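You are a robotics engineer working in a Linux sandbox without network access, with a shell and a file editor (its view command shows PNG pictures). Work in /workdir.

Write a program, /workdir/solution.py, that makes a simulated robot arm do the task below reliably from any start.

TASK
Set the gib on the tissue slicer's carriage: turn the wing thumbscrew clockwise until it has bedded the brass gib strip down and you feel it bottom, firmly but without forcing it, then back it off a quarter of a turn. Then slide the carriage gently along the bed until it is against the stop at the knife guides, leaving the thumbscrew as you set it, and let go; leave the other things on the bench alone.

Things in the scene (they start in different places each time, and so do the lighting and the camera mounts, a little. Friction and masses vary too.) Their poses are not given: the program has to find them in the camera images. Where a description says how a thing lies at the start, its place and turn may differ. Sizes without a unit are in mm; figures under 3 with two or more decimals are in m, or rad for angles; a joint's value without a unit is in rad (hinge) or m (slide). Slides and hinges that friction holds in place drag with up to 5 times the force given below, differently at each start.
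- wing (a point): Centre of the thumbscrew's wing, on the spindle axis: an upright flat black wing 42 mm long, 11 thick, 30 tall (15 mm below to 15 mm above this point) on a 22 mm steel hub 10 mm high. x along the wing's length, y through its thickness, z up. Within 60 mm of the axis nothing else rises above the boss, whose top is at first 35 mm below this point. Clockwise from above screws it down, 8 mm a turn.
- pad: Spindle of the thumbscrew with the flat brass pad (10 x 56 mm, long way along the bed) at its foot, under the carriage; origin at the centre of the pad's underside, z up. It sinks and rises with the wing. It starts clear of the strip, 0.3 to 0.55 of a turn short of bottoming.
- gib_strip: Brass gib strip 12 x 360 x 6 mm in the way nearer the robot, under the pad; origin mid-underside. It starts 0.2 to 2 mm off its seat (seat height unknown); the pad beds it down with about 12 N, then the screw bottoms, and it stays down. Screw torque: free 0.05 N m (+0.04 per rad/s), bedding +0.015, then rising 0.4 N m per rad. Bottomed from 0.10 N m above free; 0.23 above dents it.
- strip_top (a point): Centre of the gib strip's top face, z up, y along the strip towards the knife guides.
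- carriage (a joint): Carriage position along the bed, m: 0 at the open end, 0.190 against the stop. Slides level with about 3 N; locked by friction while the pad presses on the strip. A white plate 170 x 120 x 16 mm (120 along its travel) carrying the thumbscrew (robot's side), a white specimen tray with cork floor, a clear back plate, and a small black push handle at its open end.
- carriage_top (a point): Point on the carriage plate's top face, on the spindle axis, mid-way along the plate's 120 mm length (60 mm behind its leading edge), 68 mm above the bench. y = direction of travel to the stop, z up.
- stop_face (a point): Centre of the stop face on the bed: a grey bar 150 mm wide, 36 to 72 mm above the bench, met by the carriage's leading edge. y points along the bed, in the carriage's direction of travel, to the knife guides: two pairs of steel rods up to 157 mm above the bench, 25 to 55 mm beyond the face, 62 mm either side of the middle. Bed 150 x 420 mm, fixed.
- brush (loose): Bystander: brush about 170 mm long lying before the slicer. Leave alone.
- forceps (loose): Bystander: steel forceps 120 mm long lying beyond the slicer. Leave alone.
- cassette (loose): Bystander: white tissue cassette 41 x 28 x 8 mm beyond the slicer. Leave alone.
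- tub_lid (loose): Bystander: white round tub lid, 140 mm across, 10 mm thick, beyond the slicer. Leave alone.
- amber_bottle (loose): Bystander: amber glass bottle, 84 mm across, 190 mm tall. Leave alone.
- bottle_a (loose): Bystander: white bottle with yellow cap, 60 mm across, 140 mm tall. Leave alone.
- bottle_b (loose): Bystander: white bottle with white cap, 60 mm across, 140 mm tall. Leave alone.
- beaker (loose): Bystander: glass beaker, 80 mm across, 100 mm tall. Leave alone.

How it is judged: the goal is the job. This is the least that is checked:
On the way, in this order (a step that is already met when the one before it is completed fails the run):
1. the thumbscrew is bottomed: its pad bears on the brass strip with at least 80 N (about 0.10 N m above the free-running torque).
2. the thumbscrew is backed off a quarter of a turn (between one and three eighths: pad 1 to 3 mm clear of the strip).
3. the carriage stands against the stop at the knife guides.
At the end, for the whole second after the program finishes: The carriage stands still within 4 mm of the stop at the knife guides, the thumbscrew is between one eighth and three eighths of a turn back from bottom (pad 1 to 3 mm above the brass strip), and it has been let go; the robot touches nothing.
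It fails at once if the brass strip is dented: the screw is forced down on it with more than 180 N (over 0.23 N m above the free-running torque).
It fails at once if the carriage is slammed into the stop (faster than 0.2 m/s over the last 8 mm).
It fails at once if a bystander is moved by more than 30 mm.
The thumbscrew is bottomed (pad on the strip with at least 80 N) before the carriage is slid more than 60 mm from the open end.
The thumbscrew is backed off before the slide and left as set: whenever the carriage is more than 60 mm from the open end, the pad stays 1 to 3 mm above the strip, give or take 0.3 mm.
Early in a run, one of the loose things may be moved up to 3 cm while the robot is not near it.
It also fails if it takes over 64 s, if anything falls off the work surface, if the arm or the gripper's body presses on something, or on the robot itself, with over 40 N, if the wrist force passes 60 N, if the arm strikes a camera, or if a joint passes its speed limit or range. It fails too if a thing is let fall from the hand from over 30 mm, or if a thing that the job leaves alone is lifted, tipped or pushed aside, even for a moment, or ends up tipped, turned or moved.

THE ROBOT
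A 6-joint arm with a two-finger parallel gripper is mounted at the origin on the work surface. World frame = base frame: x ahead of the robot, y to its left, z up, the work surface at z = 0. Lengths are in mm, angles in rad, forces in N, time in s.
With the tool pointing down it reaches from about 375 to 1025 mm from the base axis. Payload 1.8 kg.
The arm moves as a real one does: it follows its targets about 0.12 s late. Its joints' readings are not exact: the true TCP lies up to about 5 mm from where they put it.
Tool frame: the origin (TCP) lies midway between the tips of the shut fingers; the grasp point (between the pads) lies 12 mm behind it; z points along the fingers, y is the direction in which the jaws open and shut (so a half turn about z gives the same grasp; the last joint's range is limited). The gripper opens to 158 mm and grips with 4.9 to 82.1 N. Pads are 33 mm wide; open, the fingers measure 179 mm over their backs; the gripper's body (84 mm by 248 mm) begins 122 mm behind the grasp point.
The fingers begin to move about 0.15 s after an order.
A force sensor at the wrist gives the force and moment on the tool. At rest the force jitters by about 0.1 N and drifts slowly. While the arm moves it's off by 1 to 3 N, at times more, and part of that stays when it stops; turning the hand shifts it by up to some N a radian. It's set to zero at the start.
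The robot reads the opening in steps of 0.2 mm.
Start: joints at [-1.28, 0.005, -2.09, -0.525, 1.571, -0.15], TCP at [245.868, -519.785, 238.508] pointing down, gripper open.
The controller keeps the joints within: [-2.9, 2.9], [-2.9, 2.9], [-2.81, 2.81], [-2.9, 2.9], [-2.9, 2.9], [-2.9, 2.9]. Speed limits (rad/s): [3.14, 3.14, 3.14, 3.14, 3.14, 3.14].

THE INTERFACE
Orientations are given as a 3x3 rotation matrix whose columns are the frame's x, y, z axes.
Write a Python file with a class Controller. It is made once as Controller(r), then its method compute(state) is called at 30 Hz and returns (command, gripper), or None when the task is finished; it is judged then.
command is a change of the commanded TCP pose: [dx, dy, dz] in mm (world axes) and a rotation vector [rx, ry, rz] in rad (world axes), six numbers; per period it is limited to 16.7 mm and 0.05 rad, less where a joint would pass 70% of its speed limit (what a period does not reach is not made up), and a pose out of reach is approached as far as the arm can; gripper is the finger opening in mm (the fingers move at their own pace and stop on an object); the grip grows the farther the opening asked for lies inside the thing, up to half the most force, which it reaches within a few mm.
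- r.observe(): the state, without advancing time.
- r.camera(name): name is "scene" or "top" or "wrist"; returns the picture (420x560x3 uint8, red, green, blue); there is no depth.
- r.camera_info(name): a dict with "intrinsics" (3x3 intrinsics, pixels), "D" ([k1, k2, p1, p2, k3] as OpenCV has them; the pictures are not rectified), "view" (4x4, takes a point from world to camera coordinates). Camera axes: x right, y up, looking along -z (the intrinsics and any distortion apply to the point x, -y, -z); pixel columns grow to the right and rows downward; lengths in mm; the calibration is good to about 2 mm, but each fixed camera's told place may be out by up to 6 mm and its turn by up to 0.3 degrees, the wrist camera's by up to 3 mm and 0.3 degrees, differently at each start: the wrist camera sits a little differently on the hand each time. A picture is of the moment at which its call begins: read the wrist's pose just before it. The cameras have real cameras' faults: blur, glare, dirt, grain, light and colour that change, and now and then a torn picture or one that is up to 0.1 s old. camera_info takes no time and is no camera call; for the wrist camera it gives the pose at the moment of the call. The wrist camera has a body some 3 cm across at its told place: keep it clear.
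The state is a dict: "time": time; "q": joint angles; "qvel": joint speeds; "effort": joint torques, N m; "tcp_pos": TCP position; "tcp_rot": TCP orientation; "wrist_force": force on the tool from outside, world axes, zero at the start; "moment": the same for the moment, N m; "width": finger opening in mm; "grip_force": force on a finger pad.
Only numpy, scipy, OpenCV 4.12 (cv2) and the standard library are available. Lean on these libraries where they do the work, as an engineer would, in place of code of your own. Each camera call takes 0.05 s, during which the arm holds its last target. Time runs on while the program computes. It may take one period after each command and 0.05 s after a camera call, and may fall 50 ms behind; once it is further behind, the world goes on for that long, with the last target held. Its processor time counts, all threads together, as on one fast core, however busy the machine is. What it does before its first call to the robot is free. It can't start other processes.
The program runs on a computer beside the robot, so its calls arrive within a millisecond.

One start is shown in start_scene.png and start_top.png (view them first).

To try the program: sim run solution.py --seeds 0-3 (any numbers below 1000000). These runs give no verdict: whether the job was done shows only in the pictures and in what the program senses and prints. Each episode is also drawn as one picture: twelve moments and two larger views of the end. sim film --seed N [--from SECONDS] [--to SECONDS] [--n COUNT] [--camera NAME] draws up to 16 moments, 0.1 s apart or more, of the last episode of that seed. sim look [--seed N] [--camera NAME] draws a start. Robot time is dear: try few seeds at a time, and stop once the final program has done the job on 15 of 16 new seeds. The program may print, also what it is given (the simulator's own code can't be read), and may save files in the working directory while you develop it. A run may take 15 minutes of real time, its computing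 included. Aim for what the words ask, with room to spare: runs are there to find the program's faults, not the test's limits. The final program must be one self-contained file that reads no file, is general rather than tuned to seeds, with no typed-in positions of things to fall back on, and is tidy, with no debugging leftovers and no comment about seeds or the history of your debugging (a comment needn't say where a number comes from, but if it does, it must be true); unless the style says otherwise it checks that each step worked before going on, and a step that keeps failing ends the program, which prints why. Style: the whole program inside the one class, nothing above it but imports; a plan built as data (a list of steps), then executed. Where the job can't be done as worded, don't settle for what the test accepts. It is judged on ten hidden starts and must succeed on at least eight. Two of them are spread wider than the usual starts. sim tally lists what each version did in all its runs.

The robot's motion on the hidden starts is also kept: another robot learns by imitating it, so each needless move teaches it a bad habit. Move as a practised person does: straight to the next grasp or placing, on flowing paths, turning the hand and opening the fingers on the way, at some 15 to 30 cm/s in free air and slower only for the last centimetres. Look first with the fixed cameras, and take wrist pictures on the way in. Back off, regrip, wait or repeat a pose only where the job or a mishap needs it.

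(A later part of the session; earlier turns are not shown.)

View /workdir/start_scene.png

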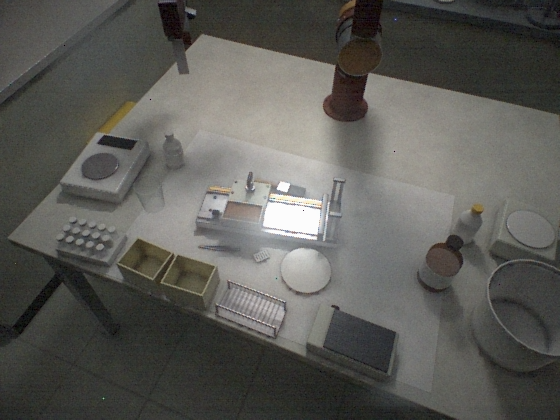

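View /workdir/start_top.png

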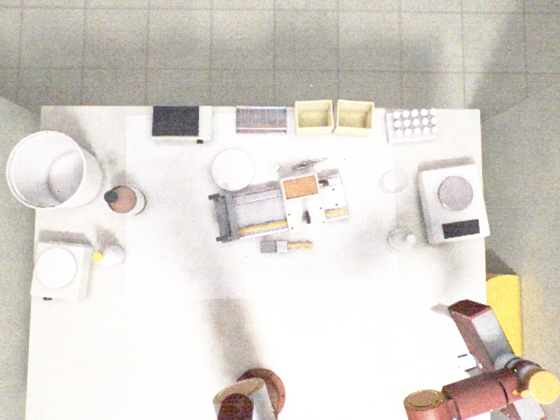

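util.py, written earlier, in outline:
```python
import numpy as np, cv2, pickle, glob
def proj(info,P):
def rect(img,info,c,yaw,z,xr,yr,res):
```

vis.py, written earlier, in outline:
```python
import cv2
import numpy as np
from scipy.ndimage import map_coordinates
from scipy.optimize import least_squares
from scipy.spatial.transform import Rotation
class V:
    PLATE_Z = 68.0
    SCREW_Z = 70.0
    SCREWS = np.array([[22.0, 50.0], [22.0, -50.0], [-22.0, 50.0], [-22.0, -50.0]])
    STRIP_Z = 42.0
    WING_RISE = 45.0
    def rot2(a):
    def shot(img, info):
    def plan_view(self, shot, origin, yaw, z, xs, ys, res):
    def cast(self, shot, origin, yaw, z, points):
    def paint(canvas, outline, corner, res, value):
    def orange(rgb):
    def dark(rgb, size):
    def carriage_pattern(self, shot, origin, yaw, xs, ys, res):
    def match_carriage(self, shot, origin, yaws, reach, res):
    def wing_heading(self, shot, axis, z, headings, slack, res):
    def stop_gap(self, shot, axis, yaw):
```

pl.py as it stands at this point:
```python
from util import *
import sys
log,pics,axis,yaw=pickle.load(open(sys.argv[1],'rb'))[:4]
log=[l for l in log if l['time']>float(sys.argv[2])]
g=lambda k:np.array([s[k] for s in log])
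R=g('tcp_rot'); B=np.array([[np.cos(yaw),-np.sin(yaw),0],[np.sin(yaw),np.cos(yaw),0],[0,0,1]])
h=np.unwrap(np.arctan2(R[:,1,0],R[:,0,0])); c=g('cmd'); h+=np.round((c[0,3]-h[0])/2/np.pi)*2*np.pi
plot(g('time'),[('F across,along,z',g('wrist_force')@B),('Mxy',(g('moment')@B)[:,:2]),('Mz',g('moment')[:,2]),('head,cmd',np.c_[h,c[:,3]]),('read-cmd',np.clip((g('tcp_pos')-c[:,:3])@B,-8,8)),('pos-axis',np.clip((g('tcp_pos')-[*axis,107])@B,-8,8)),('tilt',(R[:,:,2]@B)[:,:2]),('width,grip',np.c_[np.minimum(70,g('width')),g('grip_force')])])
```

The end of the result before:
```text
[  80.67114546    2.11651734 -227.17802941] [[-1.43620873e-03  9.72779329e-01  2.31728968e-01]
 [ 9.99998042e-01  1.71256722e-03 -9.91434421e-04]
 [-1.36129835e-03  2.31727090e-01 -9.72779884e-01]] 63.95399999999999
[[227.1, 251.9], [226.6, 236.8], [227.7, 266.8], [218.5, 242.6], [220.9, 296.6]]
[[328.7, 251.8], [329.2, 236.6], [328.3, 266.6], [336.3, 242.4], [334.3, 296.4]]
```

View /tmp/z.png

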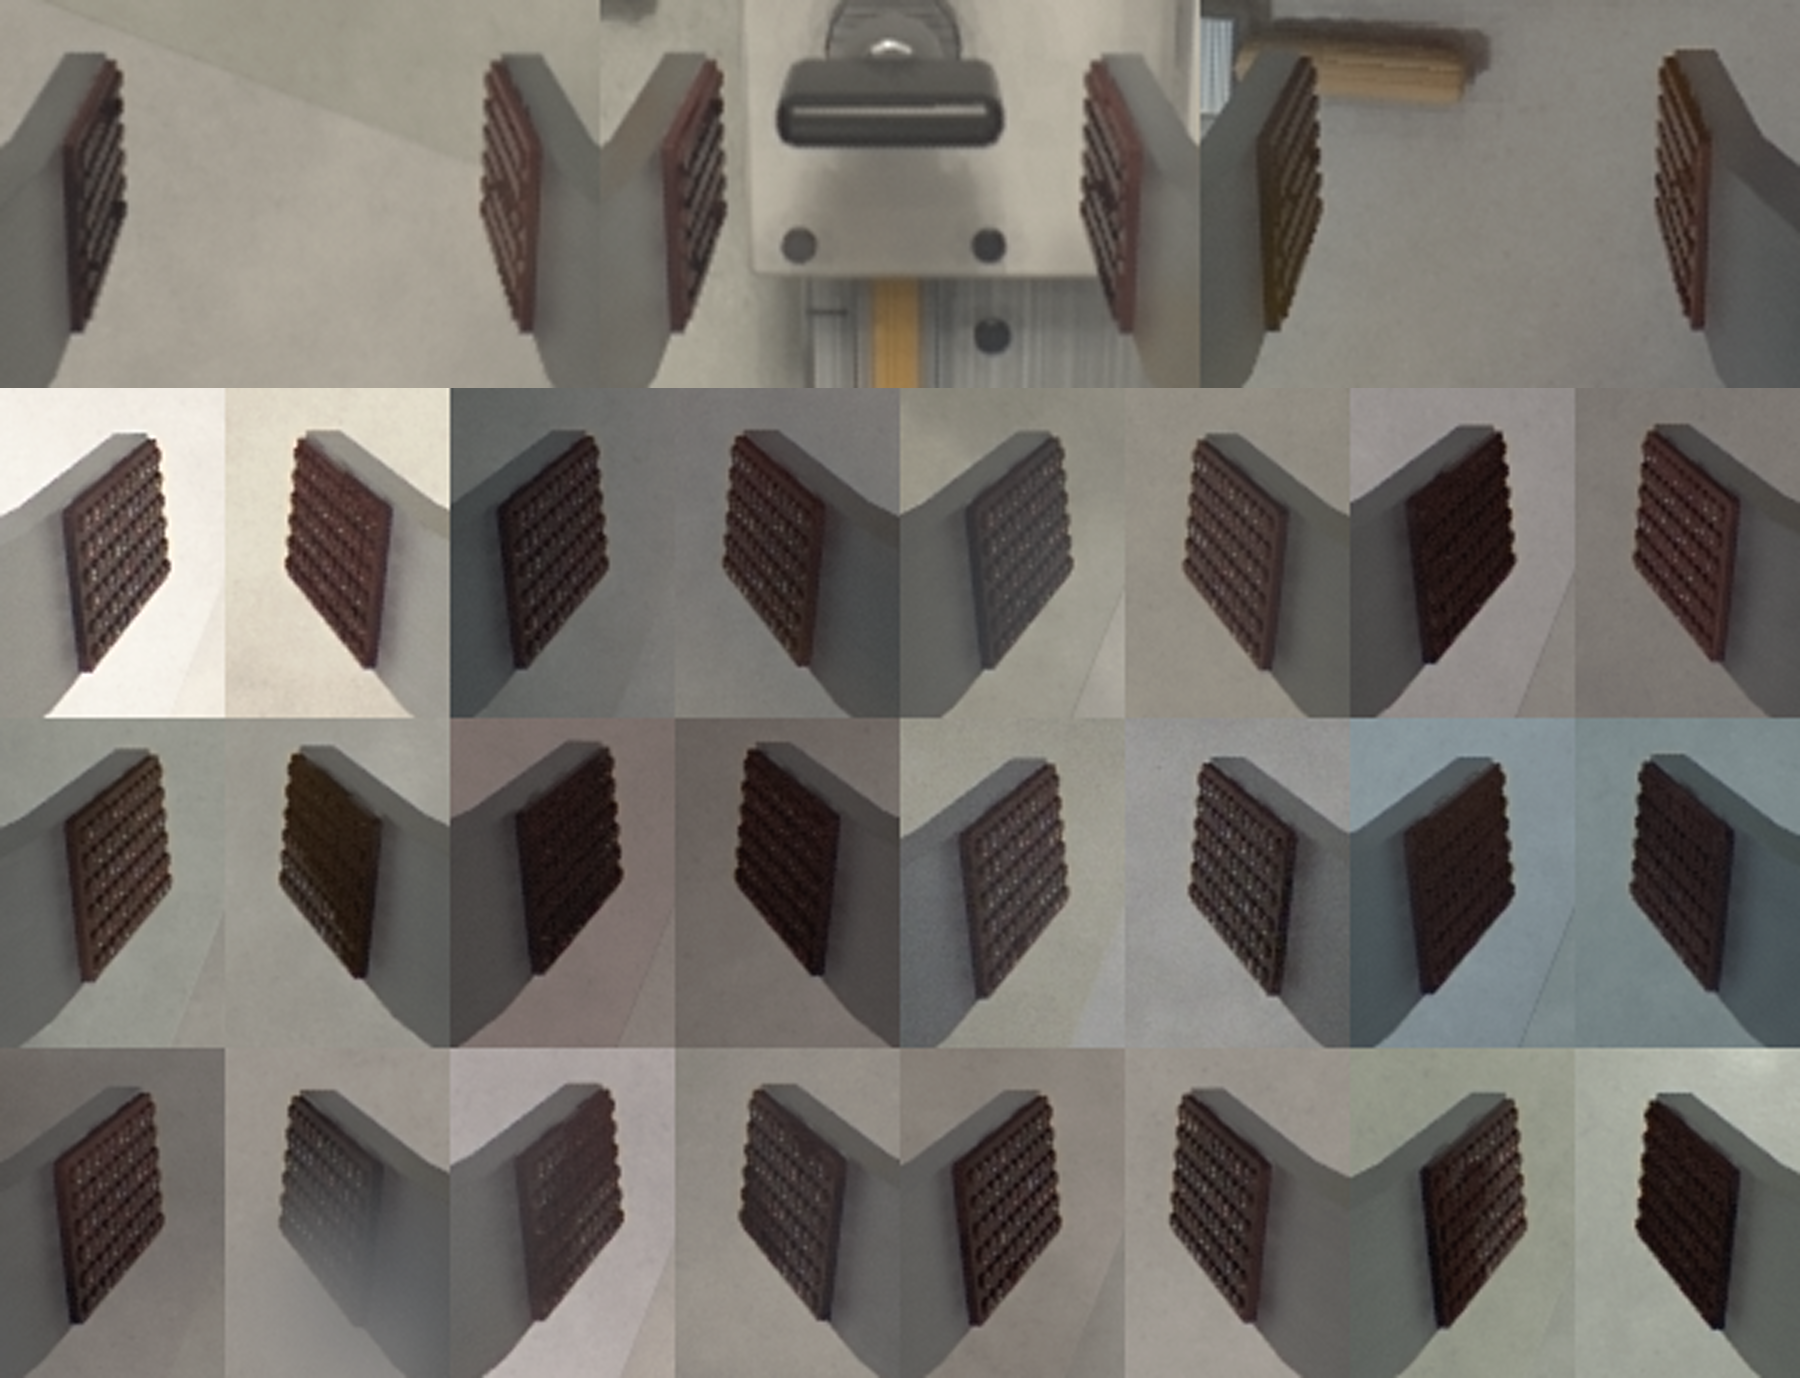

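```bash
cd /workdir; cat >> vis.py <<'E'

    def match_solid(self, shot, origin, z, solids, half, slack, res):
        span = (-half - slack, half + slack)
        darkness = -np.log(self.plan_view(shot, origin, 0.0, z, span, span, res).mean(axis=2) + 5.0)
        n = round(2 * half / res) + 1
        found = []
        for solid in solids:
            mask = np.zeros((n * 2, n * 2), np.float32)
            self.paint(mask, self.cast(shot, origin, 0.0, z, solid) + res / 4, (-half, -half), res / 2, 1.0)
            mask = cv2.resize(mask, (n, n), interpolation=cv2.INTER_AREA)
            edge = cv2.GaussianBlur(mask, (0, 0), 0.7) - cv2.GaussianBlur(mask, (0, 0), 3.0)
            _, peak, _, at = cv2.minMaxLoc(cv2.matchTemplate(darkness, edge / np.linalg.norm(edge), cv2.TM_CCORR))
            found.append((peak, np.array(at) * res - slack))
        return found

    def mount_error(self, img, info, st, prm):
        hand = np.eye(4)
        hand[:3, :3], hand[:3, 3] = st["tcp_rot"] * [1, -1, -1], st["tcp_pos"]
        shot = self.shot(img, dict(info, view=info["view"] @ hand))
        hw,z0,z1,th=prm
        rows, shifts, sc = [], [], []
        for side in (-1, 1):
            centre = np.array([0.0, side * st["width"] / 2])
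            pad = [(x, side * y, z) for x in (-hw, hw) for y in (0, th) for z in (z0, z1)]
            (score, shift), = self.match_solid(shot, centre, 20.0, [pad], 30.0, 6.0, 0.25)
            rows.append(np.c_[np.eye(2), (centre - shot["eye"][:2]) / (shot["eye"][2] - 20.0)])
            shifts.append(-shift); sc.append(score)
        A,b=np.vstack(rows), np.hstack(shifts)
        x=np.linalg.lstsq(A,b, rcond=None)[0]
        return x,sc,np.abs(A@x-b).max()
E
cat > t3.py <<'E'
from util import *
from vis import V
import time
np.set_printoptions(precision=2,suppress=True,linewidth=200)
v=V(); d=pickle.load(open(sorted(glob.glob('D/p0*'))[1],'rb'))
ims=[cv2.imread(f'L/wrist_{s}.png')[...,::-1] for s in range(40)]
ev=lambda p,I:[v.mount_error(i,d['wrist_info'],d['st'],p) for i in I]
p=np.array([14.5,0,45,3.]); f=lambda p:np.mean([r[1] for r in ev(p,ims[:10])])
best=f(p)
for step in (2,1,.5):
  for it in range(3):
    for k in (0,2,3):
        for s in (-1,1):
            q=p.copy(); q[k]+=s*step; c=f(q)
            if c>best: best,p=c,q
print(p,best)
t=time.time(); R=ev(p,ims); print((time.time()-t)/40)
for s,r in enumerate(R): print(s,r[0],np.array(r[1]),round(r[2],2))
X=np.array([r[0] for r in R]); print(X.mean(0),X.std(0))
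log,pics,axis,yaw=pickle.load(open('D/e1.pkl','rb'))
for n,st,info,img in pics[1:4]: print('s2',v.mount_error(img,info,st,p))
log1,pics1=pickle.load(open('D/p1.pkl','rb'))
for st,info,img in pics1[:3]: print('s1',v.mount_error(img,info,st,p))
E
python3 t3.py
```

```text
[14.5  0.  42.   3. ] 18.122372531890868
0.011302930116653443
0 [ 0.47  1.79 -3.28] [20.55 20.24] 0.0
1 [-0.02 -0.97 -2.63] [14.98 18.53] 0.0
2 [ 0.86  1.77 -1.97] [13.48 12.17] 0.38
3 [-1.28  1.04 -3.94] [15.24 25.97] 0.0
4 [-1.75  1.13 -0.33] [21.32 17.72] 0.13
5 [-3.39  2.01 -1.31] [23.17 22.36] 0.38
6 [-1.17  2.05 -4.6 ] [17.97 15.24] 0.13
7 [-0.65  0.54 -3.28] [21.16 23.25] 0.12
8 [-0.65  0.41 -2.96] [ 9.31 17.91] 0.5
9 [-1.4   2.41 -2.96] [16.26 15.6 ] 0.0
10 [ 0.49 -0.86 -0.99] [17.81 21.68] 0.13
11 [ 1.24  2.51 -1.31] [31.14 22.54] 0.25
12 [-1.79  0.67 -4.27] [13.34 16.36] 0.13
13 [-1.41  2.91 -3.61] [15.42 22.98] 0.25
14 [ 0.1   1.66 -2.96] [12.78 21.37] 0.0
15 [-1.16 -1.83 -4.27] [12.84 14.32] 0.0
16 [ 0.72  0.79 -3.94] [15.9  12.05] 0.25
17 [-3.17  0.8  -4.6 ] [20.97 21.39] 0.38
18 [ 0.59  1.42 -4.27] [ 8.09 16.53] 0.25
19 [-0.52 -0.35 -2.3 ] [18.32 15.5 ] 0.63
20 [-1.16  1.16 -3.61] [23.54 24.4 ] 0.0
21 [-2.4   1.54 -3.28] [17.31 21.36] 0.13
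22 [-0.26  1.76 -1.31] [15.01 20.23] 0.0
23 [-0.29  1.68 -4.93] [11.16 22.58] 0.13
24 [-3.76 -1.24 -1.31] [15.78 21.04] 0.0
25 [ 0.1  -0.97 -2.63] [12.95 22.5 ] 0.13
26 [ 1.22  0.16 -2.96] [ 9.68 13.05] 0.38
27 [-1.51  3.26 -1.31] [14.37 23.37] 0.0
28 [-2.76  0.01 -1.31] [ 8.34 13.27] 0.25
29 [ 0.34  1.41 -3.61] [15.81 21.23] 0.25
30 [ 0.24  0.89 -0.99] [14.61 17.62] 0.13
31 [-2.77  3.78 -2.63] [22.09 23.79] 0.5
32 [-1.53  0.54 -3.94] [16.49 25.71] 0.5
33 [-4.14  1.02 -1.97] [25.33 18.2 ] 0.38
34 [ 0.73  0.28 -2.63] [10.3  22.49] 0.0
35 [0.62 1.5  0.  ] [13.33 15.87] 0.13
36 [-1.88  2.26 -0.66] [15.24 21.14] 0.13
37 [-0.75  0.63 -0.33] [16.52 22.45] 0.38
38 [ 0.35  1.66 -2.96] [12.66 21.42] 0.25
39 [-2.02  2.4  -2.3 ] [13.5  12.01] 0.13
[-0.89  1.09 -2.61] [1.4  1.22 1.32]
s2 (array([ 0.62,  1.52, -1.62]), [13.274759292602539, 14.501160621643066], np.float64(8.881784197001252e-16))
s2 (array([ 0.49,  1.52, -1.62]), [11.371940612792969, 14.537397384643555], np.float64(0.12500000000000022))
s2 (array([ 0.49,  1.52, -1.62]), [10.972431182861328, 14.539498329162598], np.float64(0.12500000000000022))
s1 (array([-0.26, -1.1 , -2.59]), [12.659442901611328, 14.409775733947754], np.float64(8.881784197001252e-16))
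s1 (array([-0.26, -1.1 , -2.59]), [13.15278148651123, 14.678182601928711], np.float64(4.440892098500626e-16))
s1 (array([-0.26, -1.1 , -2.59]), [9.645352363586426, 17.183618545532227], np.float64(6.661338147750939e-16))
```

```bash
cd /workdir; cat > solution.py <<'E'
import itertools

import cv2
import numpy as np


class Controller:
    """Sets the slicer's gib with the thumbscrew, then slides the carriage to its stop.

    The wing is gripped once, the way round that leaves the wrist enough travel for the whole
    turn, and that grip also slides the carriage, so the screw stays as it was set.
    Each step of the plan is a generator of commands that raises Mishap if its check fails.
    Units are mm, rad, s, N and N m. The carriage frame has its origin on the spindle axis,
    x across the bed towards the tray and y towards the stop.
    """

    class Mishap(Exception):
        """A step did not work; the text says why."""

    # Robot
    DT = 1 / 30
    START_POS, START_HEADING = (245.868, -519.785, 238.508), -1.13  # first commanded pose
    MAX_MOVE, MAX_TURN = 16.5, 0.0495  # per period
    WRIST_LIMIT = 2.86
    SHOULDER_OFFSET = 87.0  # of the tool from the arm's plane
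    SENSOR_LEVER = 0.29  # m from the force sensor down to the grip
    FINGER_PAD = ((-13.5, 15.5), (0.0, 3.0), (2.5, 44.5))  # as seen: along, outward, up

    # Slicer
    PLATE_Z, SCREW_Z, STRIP_Z, CORK_Z = 68.0, 70.0, 42.0, 72.0
    SCREWS = np.array([[22, 50], [22, -50], [-22, 50], [-22, -50]])  # dark heads on the plate
    LEADING_EDGE = 60
    STRIP_SEEN = 357  # length of the strip that shows in front of the stop
    GAPS = np.arange(125, 196)  # possible distances from the carriage to the stop
    WING_Z, WING_LENGTH, WING_THICKNESS = 115.0, 42.0, 11.0

    # Thumbscrew
    PITCH = 8.0 / (2 * np.pi)  # mm per rad
    VISCOUS = 0.04  # N m per rad/s
    RAMP = 0.4  # N m per rad once bottomed
    FIRM = 0.15  # rise aimed for; with the bedding torque it is midway from bottomed to dented
    FEWEST_TURNS, MOST_TURNS = 0.3, 0.55

    def __init__(self, r):
        cv2.setNumThreads(1)
        self.r = r
        self.state = None
        self.pos, self.heading = np.array(self.START_POS), self.START_HEADING  # as commanded
        self.opening = 158.0
        self.mount = np.zeros(3)  # wrist camera's true place less its told one, hand frame
        self.axis = self.bed = self.wing = None  # spindle's place, headings of carriage x and wing
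        self.lift = 0.0  # slicer's height in the arm's readings less its true height
        self.gap_votes = np.zeros(len(self.GAPS))
        self.span = self.WING_LENGTH  # size of the wing between the fingers
        self.tare = np.zeros(6)
        self.free_turn = 2 * np.pi * self.FEWEST_TURNS  # angle sure to be left before bottoming
        self.bottom = None  # heading of the hand at which the screw bottomed
        self.plan = [
            dict(name="check the wrist camera", do=self.calibrate, tries=4),
            dict(name="find the slicer", do=self.survey, tries=3),
            dict(name="reach for the wing", do=self.reach, tries=3, undo=self.withdraw),
            dict(name="grip the wing", do=self.grip, tries=3, undo=self.withdraw, back=1),
            dict(name="bottom the screw", do=self.tighten, tries=2, undo=self.unwind, back=2),
            dict(name="back off a quarter turn", do=self.back_off, tries=2, undo=self.unwind, back=3),
            dict(name="slide to the stop", do=self.slide, tries=2, undo=self.relax),
            dict(name="let go", do=self.let_go, tries=2),
        ]
        self.commands = self.execute()

    def compute(self, state):
        self.state = state
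        return next(self.commands, None)

    def execute(self):
        """Runs the plan. A failed step is undone and the plan resumes `back` steps before it."""
        failures = [0] * len(self.plan)
        index = 0
        while index < len(self.plan):
            step = self.plan[index]
            try:
                yield from step["do"]()
                index += 1
            except self.Mishap as why:
                failures[index] += 1
                if "undo" in step:
                    yield from step["undo"]()
                if failures[index] >= step["tries"]:
                    print(f"Stopped: could not {step['name']}: {why}")
                    return
                print(f"Trying again to {step['name']}: {why}")
                index -= step.get("back", 0)
        print("Done: the gib is set and the carriage is against the stop.")

    # ---- Steps ----

    def calibrate(self):
        """Finds the wrist camera's mounting error from where it sees the two finger pads."""
        state = self.r.observe()
        hand = np.eye(4)
        hand[:3, :3], hand[:3, 3] = state["tcp_rot"] * [1, -1, -1], state["tcp_pos"]
        shot = self.take("wrist", frame=hand)
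        level, rows, shifts = 20.0, [], []
        for side in (-1, 1):
            centre = np.array([0.0, side * state["width"] / 2])
            pad = np.array(list(itertools.product(*self.FINGER_PAD))) * [1, side, 1]
            (_, shift), = self.match_solids(shot, centre, level, [pad], slack=7.0, res=0.25)
            rows.append(np.c_[np.eye(2), (centre - shot["eye"][:2]) / (shot["eye"][2] - level)])
            shifts.append(-shift)
        error, misfit = np.linalg.lstsq(np.vstack(rows), np.hstack(shifts), rcond=None)[:2]
        if misfit[0] < 2.0 and np.abs(error).max() < 6.5:
            self.mount = error
        yield self.command()

    def survey(self):
        """Finds the carriage, the wing's heading and the gap to the stop with a fixed camera."""
        middle = np.array([600.0, 0.0])  # of the area searched
        for camera in ("top", "scene"):
            shot = self.take(camera)
            _, axis, bed = self.match_carriage(shot, middle, np.radians(np.arange(-72, 73, 8)), 390, 6.0)
            score, axis, bed = self.match_carriage(shot, axis, bed + np.radians(np.arange(-6, 7, 1.5)), 20, 2.0)
            yield self.command()
            if score > 0.45:
                self.axis, self.bed = axis, bed
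                self.wing = self.wing_heading(shot, axis, self.WING_Z, bed + np.radians(np.arange(-90, 90, 6)), 2.0)
                self.gap_votes += self.vote_gap(shot, axis, bed, 0.0)
                return
        raise self.Mishap("the carriage shows in neither fixed camera")

    def reach(self):
        """One flowing move round the base and down over the wing, aimed by wrist pictures."""
        quarter = self.choose_grasp()
        start = np.r_[self.polar(self.pos), self.heading]
        goal = self.grasp_pose(quarter)
        distance = np.hypot(goal[0] - start[0], (goal[1] - start[1]) * (goal[0] + start[0]) / 2)
        crossing = max(1.5 * distance / 320, 1.5 * abs(goal[3] - start[3]) / 1.45, 0.8)
        descent, overlap = 1.5, 0.7
        looks, sightings = [0.25, 0.42, 0.6], []
        for t in np.arange(self.DT, crossing - overlap + descent + self.DT, self.DT):
            goal += 0.2 * (self.grasp_pose(quarter) - goal)
            across, down = self.ease(t / crossing), self.ease((t - crossing + overlap) / descent)
            radius, azimuth, z, heading = start + (goal - start) * [across, across, down, across]
            self.opening += np.clip(self.span + 20 - self.opening, -2.5, 2.5)
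            yield self.command([radius * np.cos(azimuth), radius * np.sin(azimuth), z], heading)
            if looks and down >= looks[0]:
                looks.pop(0)
                confirmed = self.sight_wing(sightings)
                if not looks and not confirmed:
                    raise self.Mishap("the wrist pictures do not agree on where the wing is")
                if confirmed and abs(self.wrist_angle(quarter)) > self.WRIST_LIMIT:
                    raise self.Mishap("the wing stands beyond the wrist's range")
                self.tare = self.wrench()
            elif not looks and self.wrench()[2] - self.tare[2] > 12:
                raise self.Mishap("the fingers met something on the way down")

    def grip(self):
        """Closes gently, giving way so that the hand centres itself on the wing."""
        self.opening = self.span + 8
        for _ in range(5):
            self.opening -= 0.8
            yield self.command()
        self.tare = self.wrench()
        for _ in range(45):
            self.opening = max(self.opening - 0.8, self.span - 8)
            yield self.comply() if self.state["grip_force"] > 2 else self.command()
            if self.state["grip_force"] > 35:
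                break
        self.check_grip()

    def tighten(self):
        """Turns clockwise, following the thread down, until the torque has risen by FIRM."""
        origin, speed, samples = self.heading, 0.0, []
        free_turn = self.free_turn
        for _ in range(round(14 / self.DT)):
            self.check_grip()
            turned, ordered = origin - self.hand_heading(), origin - self.heading
            self.free_turn = free_turn - ordered
            if turned > 0.1:
                samples.append((turned, self.screw_torque()))
            onset, slope = self.fit_bottoming(np.array(samples)) if turned > 0.4 else (turned, self.RAMP)
            rise = slope * (turned - onset)
            wanted = 1.3 if self.free_turn > 0.7 else 0.75
            if rise > 0.04:
                firm = onset + self.FIRM / slope
                if rise > self.FIRM - 0.012:
                    self.bottom = origin - onset
                    return
                wanted = np.clip(7.0 * (firm - ordered), 0.0, wanted)
            if self.state["q"][5] + ordered - turned > self.WRIST_LIMIT:
                raise self.Mishap("the wrist ran out of travel")
            speed = np.clip(wanted * self.caution(), speed - 0.15, speed + 0.15)
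            yield self.comply(turn=-speed * self.DT)
        raise self.Mishap("it did not bottom in time")

    def back_off(self):
        """Turns back to a quarter of a turn short of where the screw bottomed."""
        self.free_turn = np.pi / 2
        yield from self.turn_to(self.bottom + np.pi / 2)
        self.check_grip()
        if abs(self.bottom + np.pi / 2 - self.hand_heading()) > 0.15:
            raise self.Mishap("the hand did not turn back")

    def slide(self):
        """Draws the carriage along the bed, slowing to a creep, until the stop is felt."""
        along = self.bed_axes()[1]
        gap = self.GAPS[self.gap_votes.argmax()]
        origin, speed, pushes = self.axis @ along[:2], 0.0, []
        for _ in range(round(10 / self.DT)):
            self.check_grip()
            left = gap - (self.state["tcp_pos"] @ along - origin)
            pushes.append(-self.load() @ along)
            drag = np.median(pushes[-30:-4]) if len(pushes) > 15 else 20.0
            if pushes[-1] > max(drag, 0.0) + (5.0 if left < 12 else 12.0):
                break
            if left < -25:
                raise self.Mishap("no stop was felt where it was seen")
            braking = np.sqrt(2 * 220 * max(gap - 6 - (self.pos @ along - origin), 0.0))
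            speed = min(speed + 10, np.clip(braking, 12, 130))
            yield self.comply(advance=speed * self.DT)
        if left > 12:
            raise self.Mishap(f"the carriage stuck about {left:.0f} mm before the stop")
        yield from self.relax()

    def let_go(self):
        """Opens and lifts the fingers clear of the wing."""
        yield from self.withdraw(height=25.0)
        if self.state["grip_force"] > 1 or np.linalg.norm(self.load()) > 5:
            raise self.Mishap("the hand still touches something")

    # ---- Moves shared by the steps ----

    def turn_to(self, heading):
        """Turns the gripped screw smoothly to a heading of the hand."""
        start, progress = self.heading, 0.0
        duration = max(1.5 * abs(heading - start) / 1.45, 0.5)
        for _ in range(round(3 * duration / self.DT)):
            progress += self.caution() * self.DT / duration
            yield self.comply(turn=start + (heading - start) * self.ease(progress) - self.heading)
            if progress >= 1:
                return

    def relax(self):
        """Takes the push off the carriage, so that nothing springs when the fingers open."""
        along = self.bed_axes()[1]
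        for count in range(20):
            push = -self.load() @ along
            if count > 3 and push < 5:
                return
            yield self.comply(advance=-np.clip(0.5 * (push - 2), 0, 12) * self.DT)

    def withdraw(self, height=100.0):
        """Opens the fingers, then rises until their tips are `height` above the wing's top."""
        self.opening = self.span + 20
        for _ in range(30):
            if self.state["width"] > self.span + 6:
                break
            yield self.command()
        start = self.pos.copy()
        rise = max(self.WING_Z + self.lift + 15 + height - start[2], 0.0)
        for u in np.linspace(0, 1.2, round((0.6 + rise / 200) / self.DT)):
            yield self.command(start + [0, 0, rise * self.ease(u)])

    def unwind(self):
        """Loosens the screw enough for the next try to begin free-running, and lets it go."""
        turn = np.clip(self.state["q"][5] + self.WRIST_LIMIT, 0.0, 1.1)
        yield from self.turn_to(self.heading + turn)
        self.wing = self.hand_heading() + (np.pi / 2 if self.span == self.WING_LENGTH else 0.0)
        self.free_turn = 0.0
        yield from self.withdraw()

    def command(self, pos=None, heading=None):
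        """The command that takes the target towards a pose; by default it holds still."""
        move = np.zeros(3) if pos is None else pos - self.pos
        move *= self.MAX_MOVE / max(np.linalg.norm(move), self.MAX_MOVE)
        turn = 0.0 if heading is None else np.clip(heading - self.heading, -self.MAX_TURN, self.MAX_TURN)
        self.pos, self.heading = self.pos + move, self.heading + turn
        return np.r_[move, 0.0, 0.0, turn], self.opening

    def comply(self, turn=0.0, advance=0.0):
        """Turns with the thread or advances along the bed, giving way across it and vertically."""
        across, along = self.bed_axes()
        load = self.load()
        sideways = 4.0 * (self.state["tcp_pos"] - self.pos) @ across + 0.06 * load @ across
        give = (sideways * across + [0, 0, 0.06 * load[2]]) * self.DT
        return self.command(self.pos + give + advance * along + [0, 0, self.PITCH * turn], self.heading + turn)

    def caution(self):
        """Share of the usual turning speed to use: less while the hand is under load."""
        return np.clip((40 - np.linalg.norm(self.load())) / 20, 0.0, 1.0)

    def choose_grasp(self):
        """Quarter turns from the wing's length to the hand's x axis that leave the wrist room."""
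        last = self.WRIST_LIMIT - 2 * np.pi * self.MOST_TURNS - self.FIRM / self.RAMP
        quarter = min((k for k in range(-6, 7) if self.wrist_angle(k) <= last),
                      key=lambda k: last - self.wrist_angle(k))
        self.span = self.WING_LENGTH if quarter % 2 else self.WING_THICKNESS
        return quarter

    def wrist_angle(self, quarter):
        """The last joint's angle with the hand on the wing."""
        radius, azimuth, _, heading = self.grasp_pose(quarter)
        return azimuth - np.arcsin(self.SHOULDER_OFFSET / radius) - heading

    def grasp_pose(self, quarter):
        """Radius, azimuth, height and heading, with the fingertips 7 mm above the hub."""
        return np.r_[self.polar([*self.axis, self.WING_Z + self.lift - 8]), self.wing + quarter * np.pi / 2]

    # ---- Touch ----

    def wrench(self):
        return np.r_[self.state["wrist_force"], self.state["moment"]]

    def load(self):
        """Force on the fingers. Its level part comes from the moment, which drifts far less."""
        _, _, fz, mx, my, _ = self.wrench() - self.tare
        return np.array([-my / self.SENSOR_LEVER, mx / self.SENSOR_LEVER, fz])

    def screw_torque(self):
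        """Clockwise torque on the screw, less its viscous part, plus what pressing down adds."""
        rate = self.state["qvel"][5] - self.state["qvel"][0]
        torque = -self.state["moment"] @ self.state["tcp_rot"][:, 2]
        return torque - self.VISCOUS * rate + self.load()[2] * self.PITCH / 1000

    def fit_bottoming(self, samples):
        """Fits a drifting level and then a ramp to the latest (angle, torque) samples.

        Returns the angle at which the ramp begins (the present one if there is none) and its
        slope. The drift is held near 0 and the slope near RAMP by two more equations.
        """
        now = samples[-1, 0]
        angle, torque = samples[samples[:, 0] > now - 1.0].T
        onsets = np.arange(now, max(now - 0.7, angle[0] + 0.15), -0.01)
        past = angle - onsets[:, None]
        terms = np.stack([np.ones_like(past), past, np.maximum(past, 0)], axis=2)
        priors = np.array([[0, 0.15, 0], [0, 0, 0.1]])
        terms = np.concatenate([terms, np.tile(priors, (len(onsets), 1, 1))], axis=1)
        wanted = np.r_[torque, priors[:, 2] * self.RAMP]
        fits = np.linalg.pinv(terms) @ wanted
        best = np.linalg.norm(np.einsum("onk,ok->on", terms, fits) - wanted, axis=1).argmin()
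        return onsets[best], max(fits[best, 2], self.RAMP / 2)

    def check_grip(self):
        if self.state["grip_force"] < 15 or abs(self.state["width"] - self.span) > 3:
            raise self.Mishap(f"the wing is not square in the fingers (opening {self.state['width']:.1f} mm)")

    def hand_heading(self):
        """Measured heading of the hand's x axis, on the same turn as the commanded one."""
        x, y = self.state["tcp_rot"][:2, 0] @ self.rotation(self.heading)
        return self.heading + np.arctan2(y, x)

    # ---- Sight ----

    def take(self, camera, frame=np.eye(4)):
        """A picture, with its camera's pose in OpenCV's axes relative to `frame`."""
        info = self.r.camera_info(camera)
        view = np.diag([1.0, -1.0, -1.0]) @ (info["view"] @ frame)[:3]
        if camera == "wrist":
            view[:, 3] -= info["view"][:3, :3] @ (self.state["tcp_rot"] @ (self.mount * [1, -1, -1])) * [1, -1, -1]
        return dict(rgb=self.r.camera(camera).astype(np.float32), K=info["intrinsics"], D=info["D"],
                    view=view, eye=-view[:, :3].T @ view[:, 3])

    def sight_wing(self, sightings):
        """Adds a wrist picture to the estimate; tells whether two pictures bear it out."""
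        shot = self.take("wrist")
        found = self.fit_screws(shot)
        if found is None:
            score, axis, bed = self.match_carriage(shot, self.axis, self.bed + np.radians([-1.5, 0, 1.5]), 30, 1.5)
            found = (axis, self.lift, bed) if score > 0.4 else None
        if found is None:
            return False
        axis, lift, bed = found
        wing = self.wing_heading(shot, axis, self.WING_Z + lift, self.wing + np.radians(np.arange(-12, 13, 1.5)), 1.0)
        self.gap_votes += self.vote_gap(shot, axis, bed, lift)
        sightings.append([*axis, lift, bed, wing])
        seen = np.array(sightings)
        estimate = np.median(seen, axis=0)
        self.axis, (self.lift, self.bed, self.wing) = estimate[:2], estimate[2:]
        return np.sum(np.linalg.norm(seen[:, :2] - self.axis, axis=1) < 3.0) >= 2

    def match_carriage(self, shot, origin, headings, reach, res):
        """Best (score, axis, heading) of the carriage's pattern within `reach` of `origin`."""
        xs, ys, margin = np.array([-36, 144]), np.array([-108, 180]), np.array([-reach, reach])
        best = (-np.inf, origin, 0.0)
        for heading in headings:
            rgb = self.plan_view(shot, origin, heading, self.PLATE_Z, xs + margin, ys + margin, res)
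            orange, dark = cv2.split(self.carriage_pattern(shot, origin, heading, xs, ys, res))
            scores = (0.7 * cv2.matchTemplate(self.orangeness(rgb), orange, cv2.TM_CCOEFF_NORMED)
                      + 0.3 * cv2.matchTemplate(self.darkness(rgb, int(30 / res) | 1), dark, cv2.TM_CCOEFF_NORMED))
            _, score, _, at = cv2.minMaxLoc(scores)
            if score > best[0]:
                best = (score, origin + self.rotation(heading) @ (np.array(at) * res - reach), heading)
        return best

    def carriage_pattern(self, shot, origin, heading, xs, ys, res):
        """Where a plan view of the carriage is orange (channel 0) and dark (channel 1)."""
        parts = [  # centre, half sizes, height, colour
            (0, 38, 6, 158, self.STRIP_Z, (1, 0)),
            (51, 0, 85, 60, self.PLATE_Z, (0, 0)),
            (100, 0, 30, 51, self.CORK_Z, (1, 0)),
            (0, 0, 12, 8, self.WING_Z, (0, 1)),
        ] + [(x, y, 3.5, 3.5, self.SCREW_Z, (0, 1)) for x, y in self.SCREWS]
        shapes = []
        for x, y, dx, dy, z, colour in parts:
            box = list(itertools.product((x - dx, x + dx), (y - dy, y + dy), (z,)))
            shapes.append((self.cast(shot, origin, heading, self.PLATE_Z, box), colour))
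        return cv2.GaussianBlur(self.draw(shapes, xs, ys, res), (0, 0), 2.5 / res)

    def fit_screws(self, shot):
        """(axis, lift, heading) of the carriage from its four screw heads, or None."""
        reach = 30
        half = self.SCREWS[0] + 10 + reach
        rgb = self.plan_view(shot, self.axis, self.bed, self.SCREW_Z, (-half[0], half[0]), (-half[1], half[1]), 1.0)
        dark = self.darkness(rgb, 15)
        spots = cv2.GaussianBlur(dark, (0, 0), 2.0) - cv2.GaussianBlur(dark, (0, 0), 5.0)
        near = np.minimum(cv2.dilate(spots, np.ones((5, 5), np.uint8)), 0.2) + 0.1 * spots
        votes = sum(near[j - reach:j + reach + 1, i - reach:i + reach + 1] for i, j in self.SCREWS + half)
        shift = np.array(cv2.minMaxLoc(votes)[3]) - reach
        model, seen = [], []
        for screw in self.SCREWS:
            i, j = screw + shift + half - 4
            _, peak, _, (di, dj) = cv2.minMaxLoc(spots[j:j + 9, i:i + 9])
            i, j = i + di - 5, j + dj - 5
            m = cv2.moments(np.maximum(spots[j:j + 11, i:i + 11] - 0.4 * peak, 0))
            if peak > 0.03:
                model.append(screw)
                seen.append([i + m["m10"] / m["m00"], j + m["m01"] / m["m00"]] - half)
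        if len(seen) < 3:
            return None
        fit, inliers = cv2.estimateAffinePartial2D(np.float32(model), np.float32(seen), ransacReprojThreshold=1.2)
        if fit is None or inliers.sum() < 3:
            return None
        scale, eye = np.hypot(*fit[:, 0]), shot["eye"]
        axis = eye[:2] + (self.axis + self.rotation(self.bed) @ fit[:, 2] - eye[:2]) / scale
        return axis, (eye[2] - self.SCREW_Z) * (1 - 1 / scale), self.bed + np.arctan2(fit[1, 0], fit[0, 0])

    def wing_heading(self, shot, axis, z, headings, res):
        """The one of `headings` at which the wing's outline best fits the picture."""
        rim = np.array([(i * x, j * y) for i in (-1, 1) for j in (-1, 1) for x, y in ((20.7, 2.5), (18.0, 5.3))])
        solids = [[(x, y, z + dz) for x, y in rim @ self.rotation(heading).T for dz in (-13, 13)]
                  for heading in headings]
        scores = [score for score, _ in self.match_solids(shot, axis, z, solids, slack=2 * res, res=res)]
        return headings[np.argmax(scores)]

    def match_solids(self, shot, origin, z, solids, slack, res):
        """Best (score, shift) of each dark convex solid's outline within `slack` of `origin`."""
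        inner = np.array([-30.0, 30.0])
        outer = inner + [-slack, slack]
        dark = -np.log(self.plan_view(shot, origin, 0.0, z, outer, outer, res).mean(axis=2) + 5.0)
        found = []
        for solid in solids:
            mask = self.draw([(self.cast(shot, origin, 0.0, z, solid), (1.0,))], inner, inner, res)
            edge = cv2.GaussianBlur(mask, (0, 0), 0.7) - cv2.GaussianBlur(mask, (0, 0), 3.0)
            _, score, _, at = cv2.minMaxLoc(cv2.matchTemplate(dark, edge / np.linalg.norm(edge), cv2.TM_CCORR))
            found.append((score, np.array(at) * res - slack))
        return found

    def vote_gap(self, shot, axis, heading, lift):
        """Evidence for each of GAPS from the two ends of the brass strip, one being at the stop."""
        first, window = -190, 10
        rgb = self.plan_view(shot, axis, heading, self.STRIP_Z + lift, (-16, 16), (first, 280), 1.0)
        orange = self.orangeness(rgb)
        brass = orange[:, 12:21].mean(axis=1) - (orange[:, :6] + orange[:, -6:]).mean(axis=1) / 2
        ending = np.convolve(brass, np.sign(np.arange(-window, window + 1)) / window, mode="same")
        stop = self.GAPS + self.LEADING_EDGE - first
        return ending[stop] - ending[stop - self.STRIP_SEEN]

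    def plan_view(self, shot, origin, heading, z, xs, ys, res):
        """The picture laid out on the level plane z; columns run along x, rows along y."""
        plane = np.zeros((4, 3))
        plane[:2, :2] = self.rotation(heading) * res
        plane[:, 2] = [*(origin + self.rotation(heading) @ [xs[0], ys[0]]), z, 1.0]
        maps = cv2.initUndistortRectifyMap(shot["K"], shot["D"], np.linalg.inv(shot["view"] @ plane), np.eye(3),
                                           self.grid_size(xs, ys, res), cv2.CV_32FC1)
        return cv2.remap(shot["rgb"], *maps, cv2.INTER_LINEAR, borderMode=cv2.BORDER_REPLICATE)

    def cast(self, shot, origin, heading, z, points):
        """Where points given in a plan view's frame appear in it, parallax included."""
        points, eye = np.asarray(points, float), shot["eye"]
        foot = (eye[:2] - origin) @ self.rotation(heading)
        return foot + (points[:, :2] - foot) * (eye[2] - z) / (eye[2] - points[:, 2:])

    def draw(self, shapes, xs, ys, res):
        """Paints the convex hulls of (points, colour) shapes on a plan view's grid."""
        size, fine = self.grid_size(xs, ys, res), 3
        canvas = np.zeros((size[1] * fine, size[0] * fine, len(shapes[0][1])), np.float32)
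        for points, colour in shapes:
            pixels = (points - [xs[0], ys[0]]) / res * fine + (fine - 1) / 2
            cv2.fillConvexPoly(canvas, cv2.convexHull(np.round(pixels * 16).astype(np.int32)), colour, shift=4)
        return cv2.resize(canvas, size, interpolation=cv2.INTER_AREA)

    @staticmethod
    def orangeness(rgb):
        return (rgb[..., 0] - rgb[..., 2]) / (rgb.sum(axis=2) + 30.0)

    @staticmethod
    def darkness(rgb, size):
        """How much darker than their surroundings things under `size` pixels across are."""
        grey = cv2.GaussianBlur(rgb.mean(axis=2), (0, 0), 0.8) + 5.0
        return 1.0 - grey / cv2.morphologyEx(grey, cv2.MORPH_CLOSE, np.ones((size, size), np.uint8))

    # ---- Geometry ----

    def bed_axes(self):
        """Unit vectors across the bed and along it towards the stop."""
        return np.c_[self.rotation(self.bed).T, np.zeros(2)]

    @staticmethod
    def grid_size(xs, ys, res):
        return round((xs[1] - xs[0]) / res) + 1, round((ys[1] - ys[0]) / res) + 1

    @staticmethod
    def rotation(angle):
        return np.array([[np.cos(angle), -np.sin(angle)], [np.sin(angle), np.cos(angle)]])

    @staticmethod
    def polar(pos):
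        return np.array([np.hypot(pos[0], pos[1]), np.arctan2(pos[1], pos[0]), pos[2]])

    @staticmethod
    def ease(u):
        u = np.clip(u, 0.0, 1.0)
        return u * u * (3 - 2 * u)
E
cat > devtail.py <<'E'

import pickle, time
Base=Controller
class Controller(Base):
    def __init__(s,r):
        s.log=[]; s.pics=[]; s.fits=[]; s.ph=''; s.fn='/workdir/D/r_%d.pkl'%time.time_ns(); s.info={}
        Base.__init__(s,r)
        def wrap(st):
            f=st['do']
            def g():
                s.ph=f.__name__; yield from f()
            st['do']=g
        for st in s.plan: wrap(st)
        s.saved=False
    def take(s,c,**k):
        sh=Base.take(s,c,**k); s.pics.append((c,s.state,dict(sh,rgb=sh['rgb'].astype(np.uint8)))); return sh
    def sight_wing(s,L):
        ok=Base.sight_wing(s,L); s.info['sight']=np.array(L); return ok
    def fit_screws(s,sh):
        f=Base.fit_screws(s,sh)
        if f is None: print('no screws')
        return f
    def fit_bottoming(s,x):
        f=Base.fit_bottoming(s,x); s.info['samples']=x; s.fits.append((x[-1,0],*f)); return f
    def compute(s,st):
        out=Base.compute(s,st)
        s.log.append(dict(st,cmd=np.r_[s.pos,s.heading],ph=s.ph,load=s.load()))
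        if out is None or (np.linalg.norm(st['wrist_force'])>48 and not s.saved):
            s.saved=True
            s.info.update(mount=s.mount,votes=s.gap_votes,fits=np.array(s.fits),bottom=s.bottom,lift=s.lift,wing=s.wing)
            pickle.dump((s.log,s.pics,s.axis,s.bed,s.info),open(s.fn,'wb'))
            print('LOG',s.fn)
        return out
E
cat > go.sh <<'E'
cat solution.py devtail.py > dev.py
sim run dev.py --seeds $1 > last.txt; grep -v '^  printed' last.txt
python3 - <<'P'
import re,os
seed=None
for l in open('last.txt'):
    m=re.match(r'seed (\d+):',l)
    if m: seed=m[1]
    m=re.search(r'LOG (\S+)',l)
    if m and os.path.exists(m[1]): os.replace(m[1],f'D/s{seed}.pkl')
P
E
sed -i "s/('F across,along,z',g('wrist_force')@B),('Mxy',(g('moment')@B)\[:,:2\])/('F across,along,z',g('wrist_force')@B),('load',g('load')@B)/" pl.py
cat > off.py <<'E'
from util import *
from solution import Controller
d=pickle.load(open(sorted(glob.glob('D/p0*'))[1],'rb'))
class R:
    def observe(s): return d['st']
    def camera_info(s,n): return d[n+'_info']
    def camera(s,n): return cv2.imread(f'L/{n}_{s.seed}.png')[...,::-1]
import time,sys
np.set_printoptions(precision=2,suppress=True)
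for seed in range(int(sys.argv[1])):
    r=R(); r.seed=seed; c=Controller(r); c.state=d['st']; t=time.time()
    list(c.calibrate()); list(c.survey()); q=c.choose_grasp()
    print(seed,c.mount,c.axis,np.degrees([c.bed,c.wing-c.bed]),c.GAPS[c.gap_votes.argmax()],round(c.gap_votes.max(),2),q,round(c.wrist_angle(q),2),round(time.time()-t,2))
E
python3 off.py 40 && bash go.sh 2 && python3 pl.py D/s2.pkl 2
```

View /tmp/p.png

```text
0 [ 1.49  1.76 -0.66] [482.39   3.84] [14.5  0. ] 156 0.09 1 -2.0 0.13
1 [ 1.   -0.87 -0.33] [562.36  37.28] [19.  0.] 169 0.11 1 -1.99 0.12
2 [2.13 1.74 0.66] [ 452.83 -107.5 ] [-17.5   0. ] 178 0.14 1 -1.69 0.12
3 [-0.26  1.01 -1.31] [ 487.95 -153.95] [1.5 0. ] 159 0.13 1 -2.07 0.12
4 [-0.73  1.1   2.3 ] [ 417.04 -180.56] [-14.5   6. ] 155 0.1 1 -2.02 0.11
5 [-2.37  1.86  0.99] [ 496. -258.] [0. 0.] 187 0.11 1 -2.21 0.11
6 [-0.02  2.02 -1.97] [468.55 -30.  ] [-6.5  0. ] 158 0.12 1 -1.71 0.11
7 [ 0.24  0.51 -0.66] [ 488.46 -169.17] [8. 0.] 173 0.18 1 -2.21 0.1
8 [ 0.62  0.38 -0.33] [513.68 -18.14] [9.5 0. ] 189 0.15 1 -1.94 0.12
9 [-0.38  2.51 -0.66] [ 595.93 -157.89] [11.  0.] 181 0.08 1 -2.16 0.12
10 [ 1.51 -0.89  1.64] [ 463.24 -152.46] [-5.  0.] 175 0.11 1 -1.98 0.12
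11 [2.26 2.61 1.64] [471.01 -18.86] [-19.5   6. ] 149 0.06 1 -1.56 0.12
12 [-0.89  0.64 -1.64] [500.02  28.62] [-14.5   0. ] 150 0.15 1 -1.44 0.12
13 [-0.38  3.01 -0.66] [542.21 -15.89] [3. 0.] 144 0.06 1 -1.81 0.13
14 [1.12 1.75 0.  ] [ 545.96 -219.18] [12.5  0. ] 165 0.16 1 -2.32 0.12
15 [-0.14 -1.86 -1.64] [ 439.84 -120.78] [-9.5  0. ] 147 0.13 1 -1.86 0.12
16 [ 1.61  0.76 -1.31] [421.62 -19.36] [-6.5  6. ] 190 0.1 1 -1.82 0.13
17 [-1.89  0.89 -1.64] [480.36  24.95] [-9.5  0. ] 159 0.16 1 -1.53 0.12
18 [ 1.61  1.64 -1.64] [ 476.52 -239.21] [5. 0.] 174 0.1 1 -2.29 0.12
19 [ 0.5  -0.37 -0.33] [432.53   2.49] [-19.5   6. ] 183 0.13 1 -1.53 0.12
20 [-0.01  1.14 -0.99] [ 482. -184.] [0. 6.] 151 0.11 1 -2.21 0.13
21 [-1.13  1.51 -0.66] [459.58 -25.65] [17.5  0. ] 182 0.18 1 -2.12 0.12
22 [0.76 1.61 0.99] [ 470.81 -143.48] [5. 0.] 190 0.14 1 -2.13 0.12
23 [ 0.85  1.65 -2.3 ] [ 474.86 -100.33] [17.5  0. ] 139 0.09 1 -2.26 0.12
24 [-2.74 -1.14  0.99] [ 514.11 -181.95] [-1.5  6. ] 151 0.16 1 -2.15 0.12
25 [ 1.12 -1.    0.  ] [ 526.44 -278.37] [-5.  0.] 176 0.09 1 -2.12 0.12
26 [ 2.37  0.26 -0.66] [502.85 -84.34] [6.5 0. ] 158 0.11 1 -2.02 0.12
27 [-0.49  3.11  0.99] [ 566.26 -140.62] [-9.5  0. ] 178 0.09 1 -1.8 0.12
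28 [-1.74 -0.01  1.31] [527.98 -60.08] [13.  0.] 132 0.09 1 -2.08 0.12
29 [ 1.37  1.39 -0.99] [ 424.8  -126.85] [-9.5  0. ] 190 0.16 1 -1.89 0.12
30 [1.13 0.86 0.99] [ 457.99 -193.66] [5. 0.] 170 0.17 1 -2.23 0.12
31 [-1.62  3.75  0.  ] [ 428.24 -150.28] [-19.   6.] 176 0.12 1 -1.87 0.12
32 [-0.38  0.64 -0.99] [483.76  20.43] [-6.5  0. ] 152 0.11 1 -1.6 0.12
33 [-3.12  1.12  0.33] [536.24 -95.96] [-11.   0.] 185 0.16 1 -1.72 0.11
34 [1.62 0.25 0.  ] [ 505.99 -107.84] [ 4.5 -6. ] 161 0.1 1 -1.92 0.11
35 [1.64 1.48 1.97] [ 553.79 -194.37] [19. -6.] 151 0.17 1 -2.28 0.11
36 [-0.86  2.11  1.64] [490.47 -47.21] [-5.  0.] 184 0.15 1 -1.76 0.11
37 [0.39 0.73 1.97] [ 564.4  -105.99] [8. 0.] 185 0.13 1 -2.05 0.11
38 [ 1.37  1.76 -0.66] [ 459.79 -217.8 ] [3. 0.] 173 0.1 1 -2.24 0.11
39 [-1.    2.37  0.33] [ 490.8  -115.93] [-8.  0.] 138 0.07 1 -1.84 0.11
seed 2: ran (18.07 s)
  peaks (forces smoothed over 0.04 s; joint_speed as a share of its limit): {'wrist_N': 39.38, 'joint_speed': 0.41}
    Trying again to reach for the wing: the wrist pictures do not agree on where the wing is
    Done: the gib is set and the carriage is against the stop.
    LOG /workdir/D/r_1799221939210290212.pkl
seed 2 drawn, picture: /workdir/pics/film_6_2.png
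1 run
```

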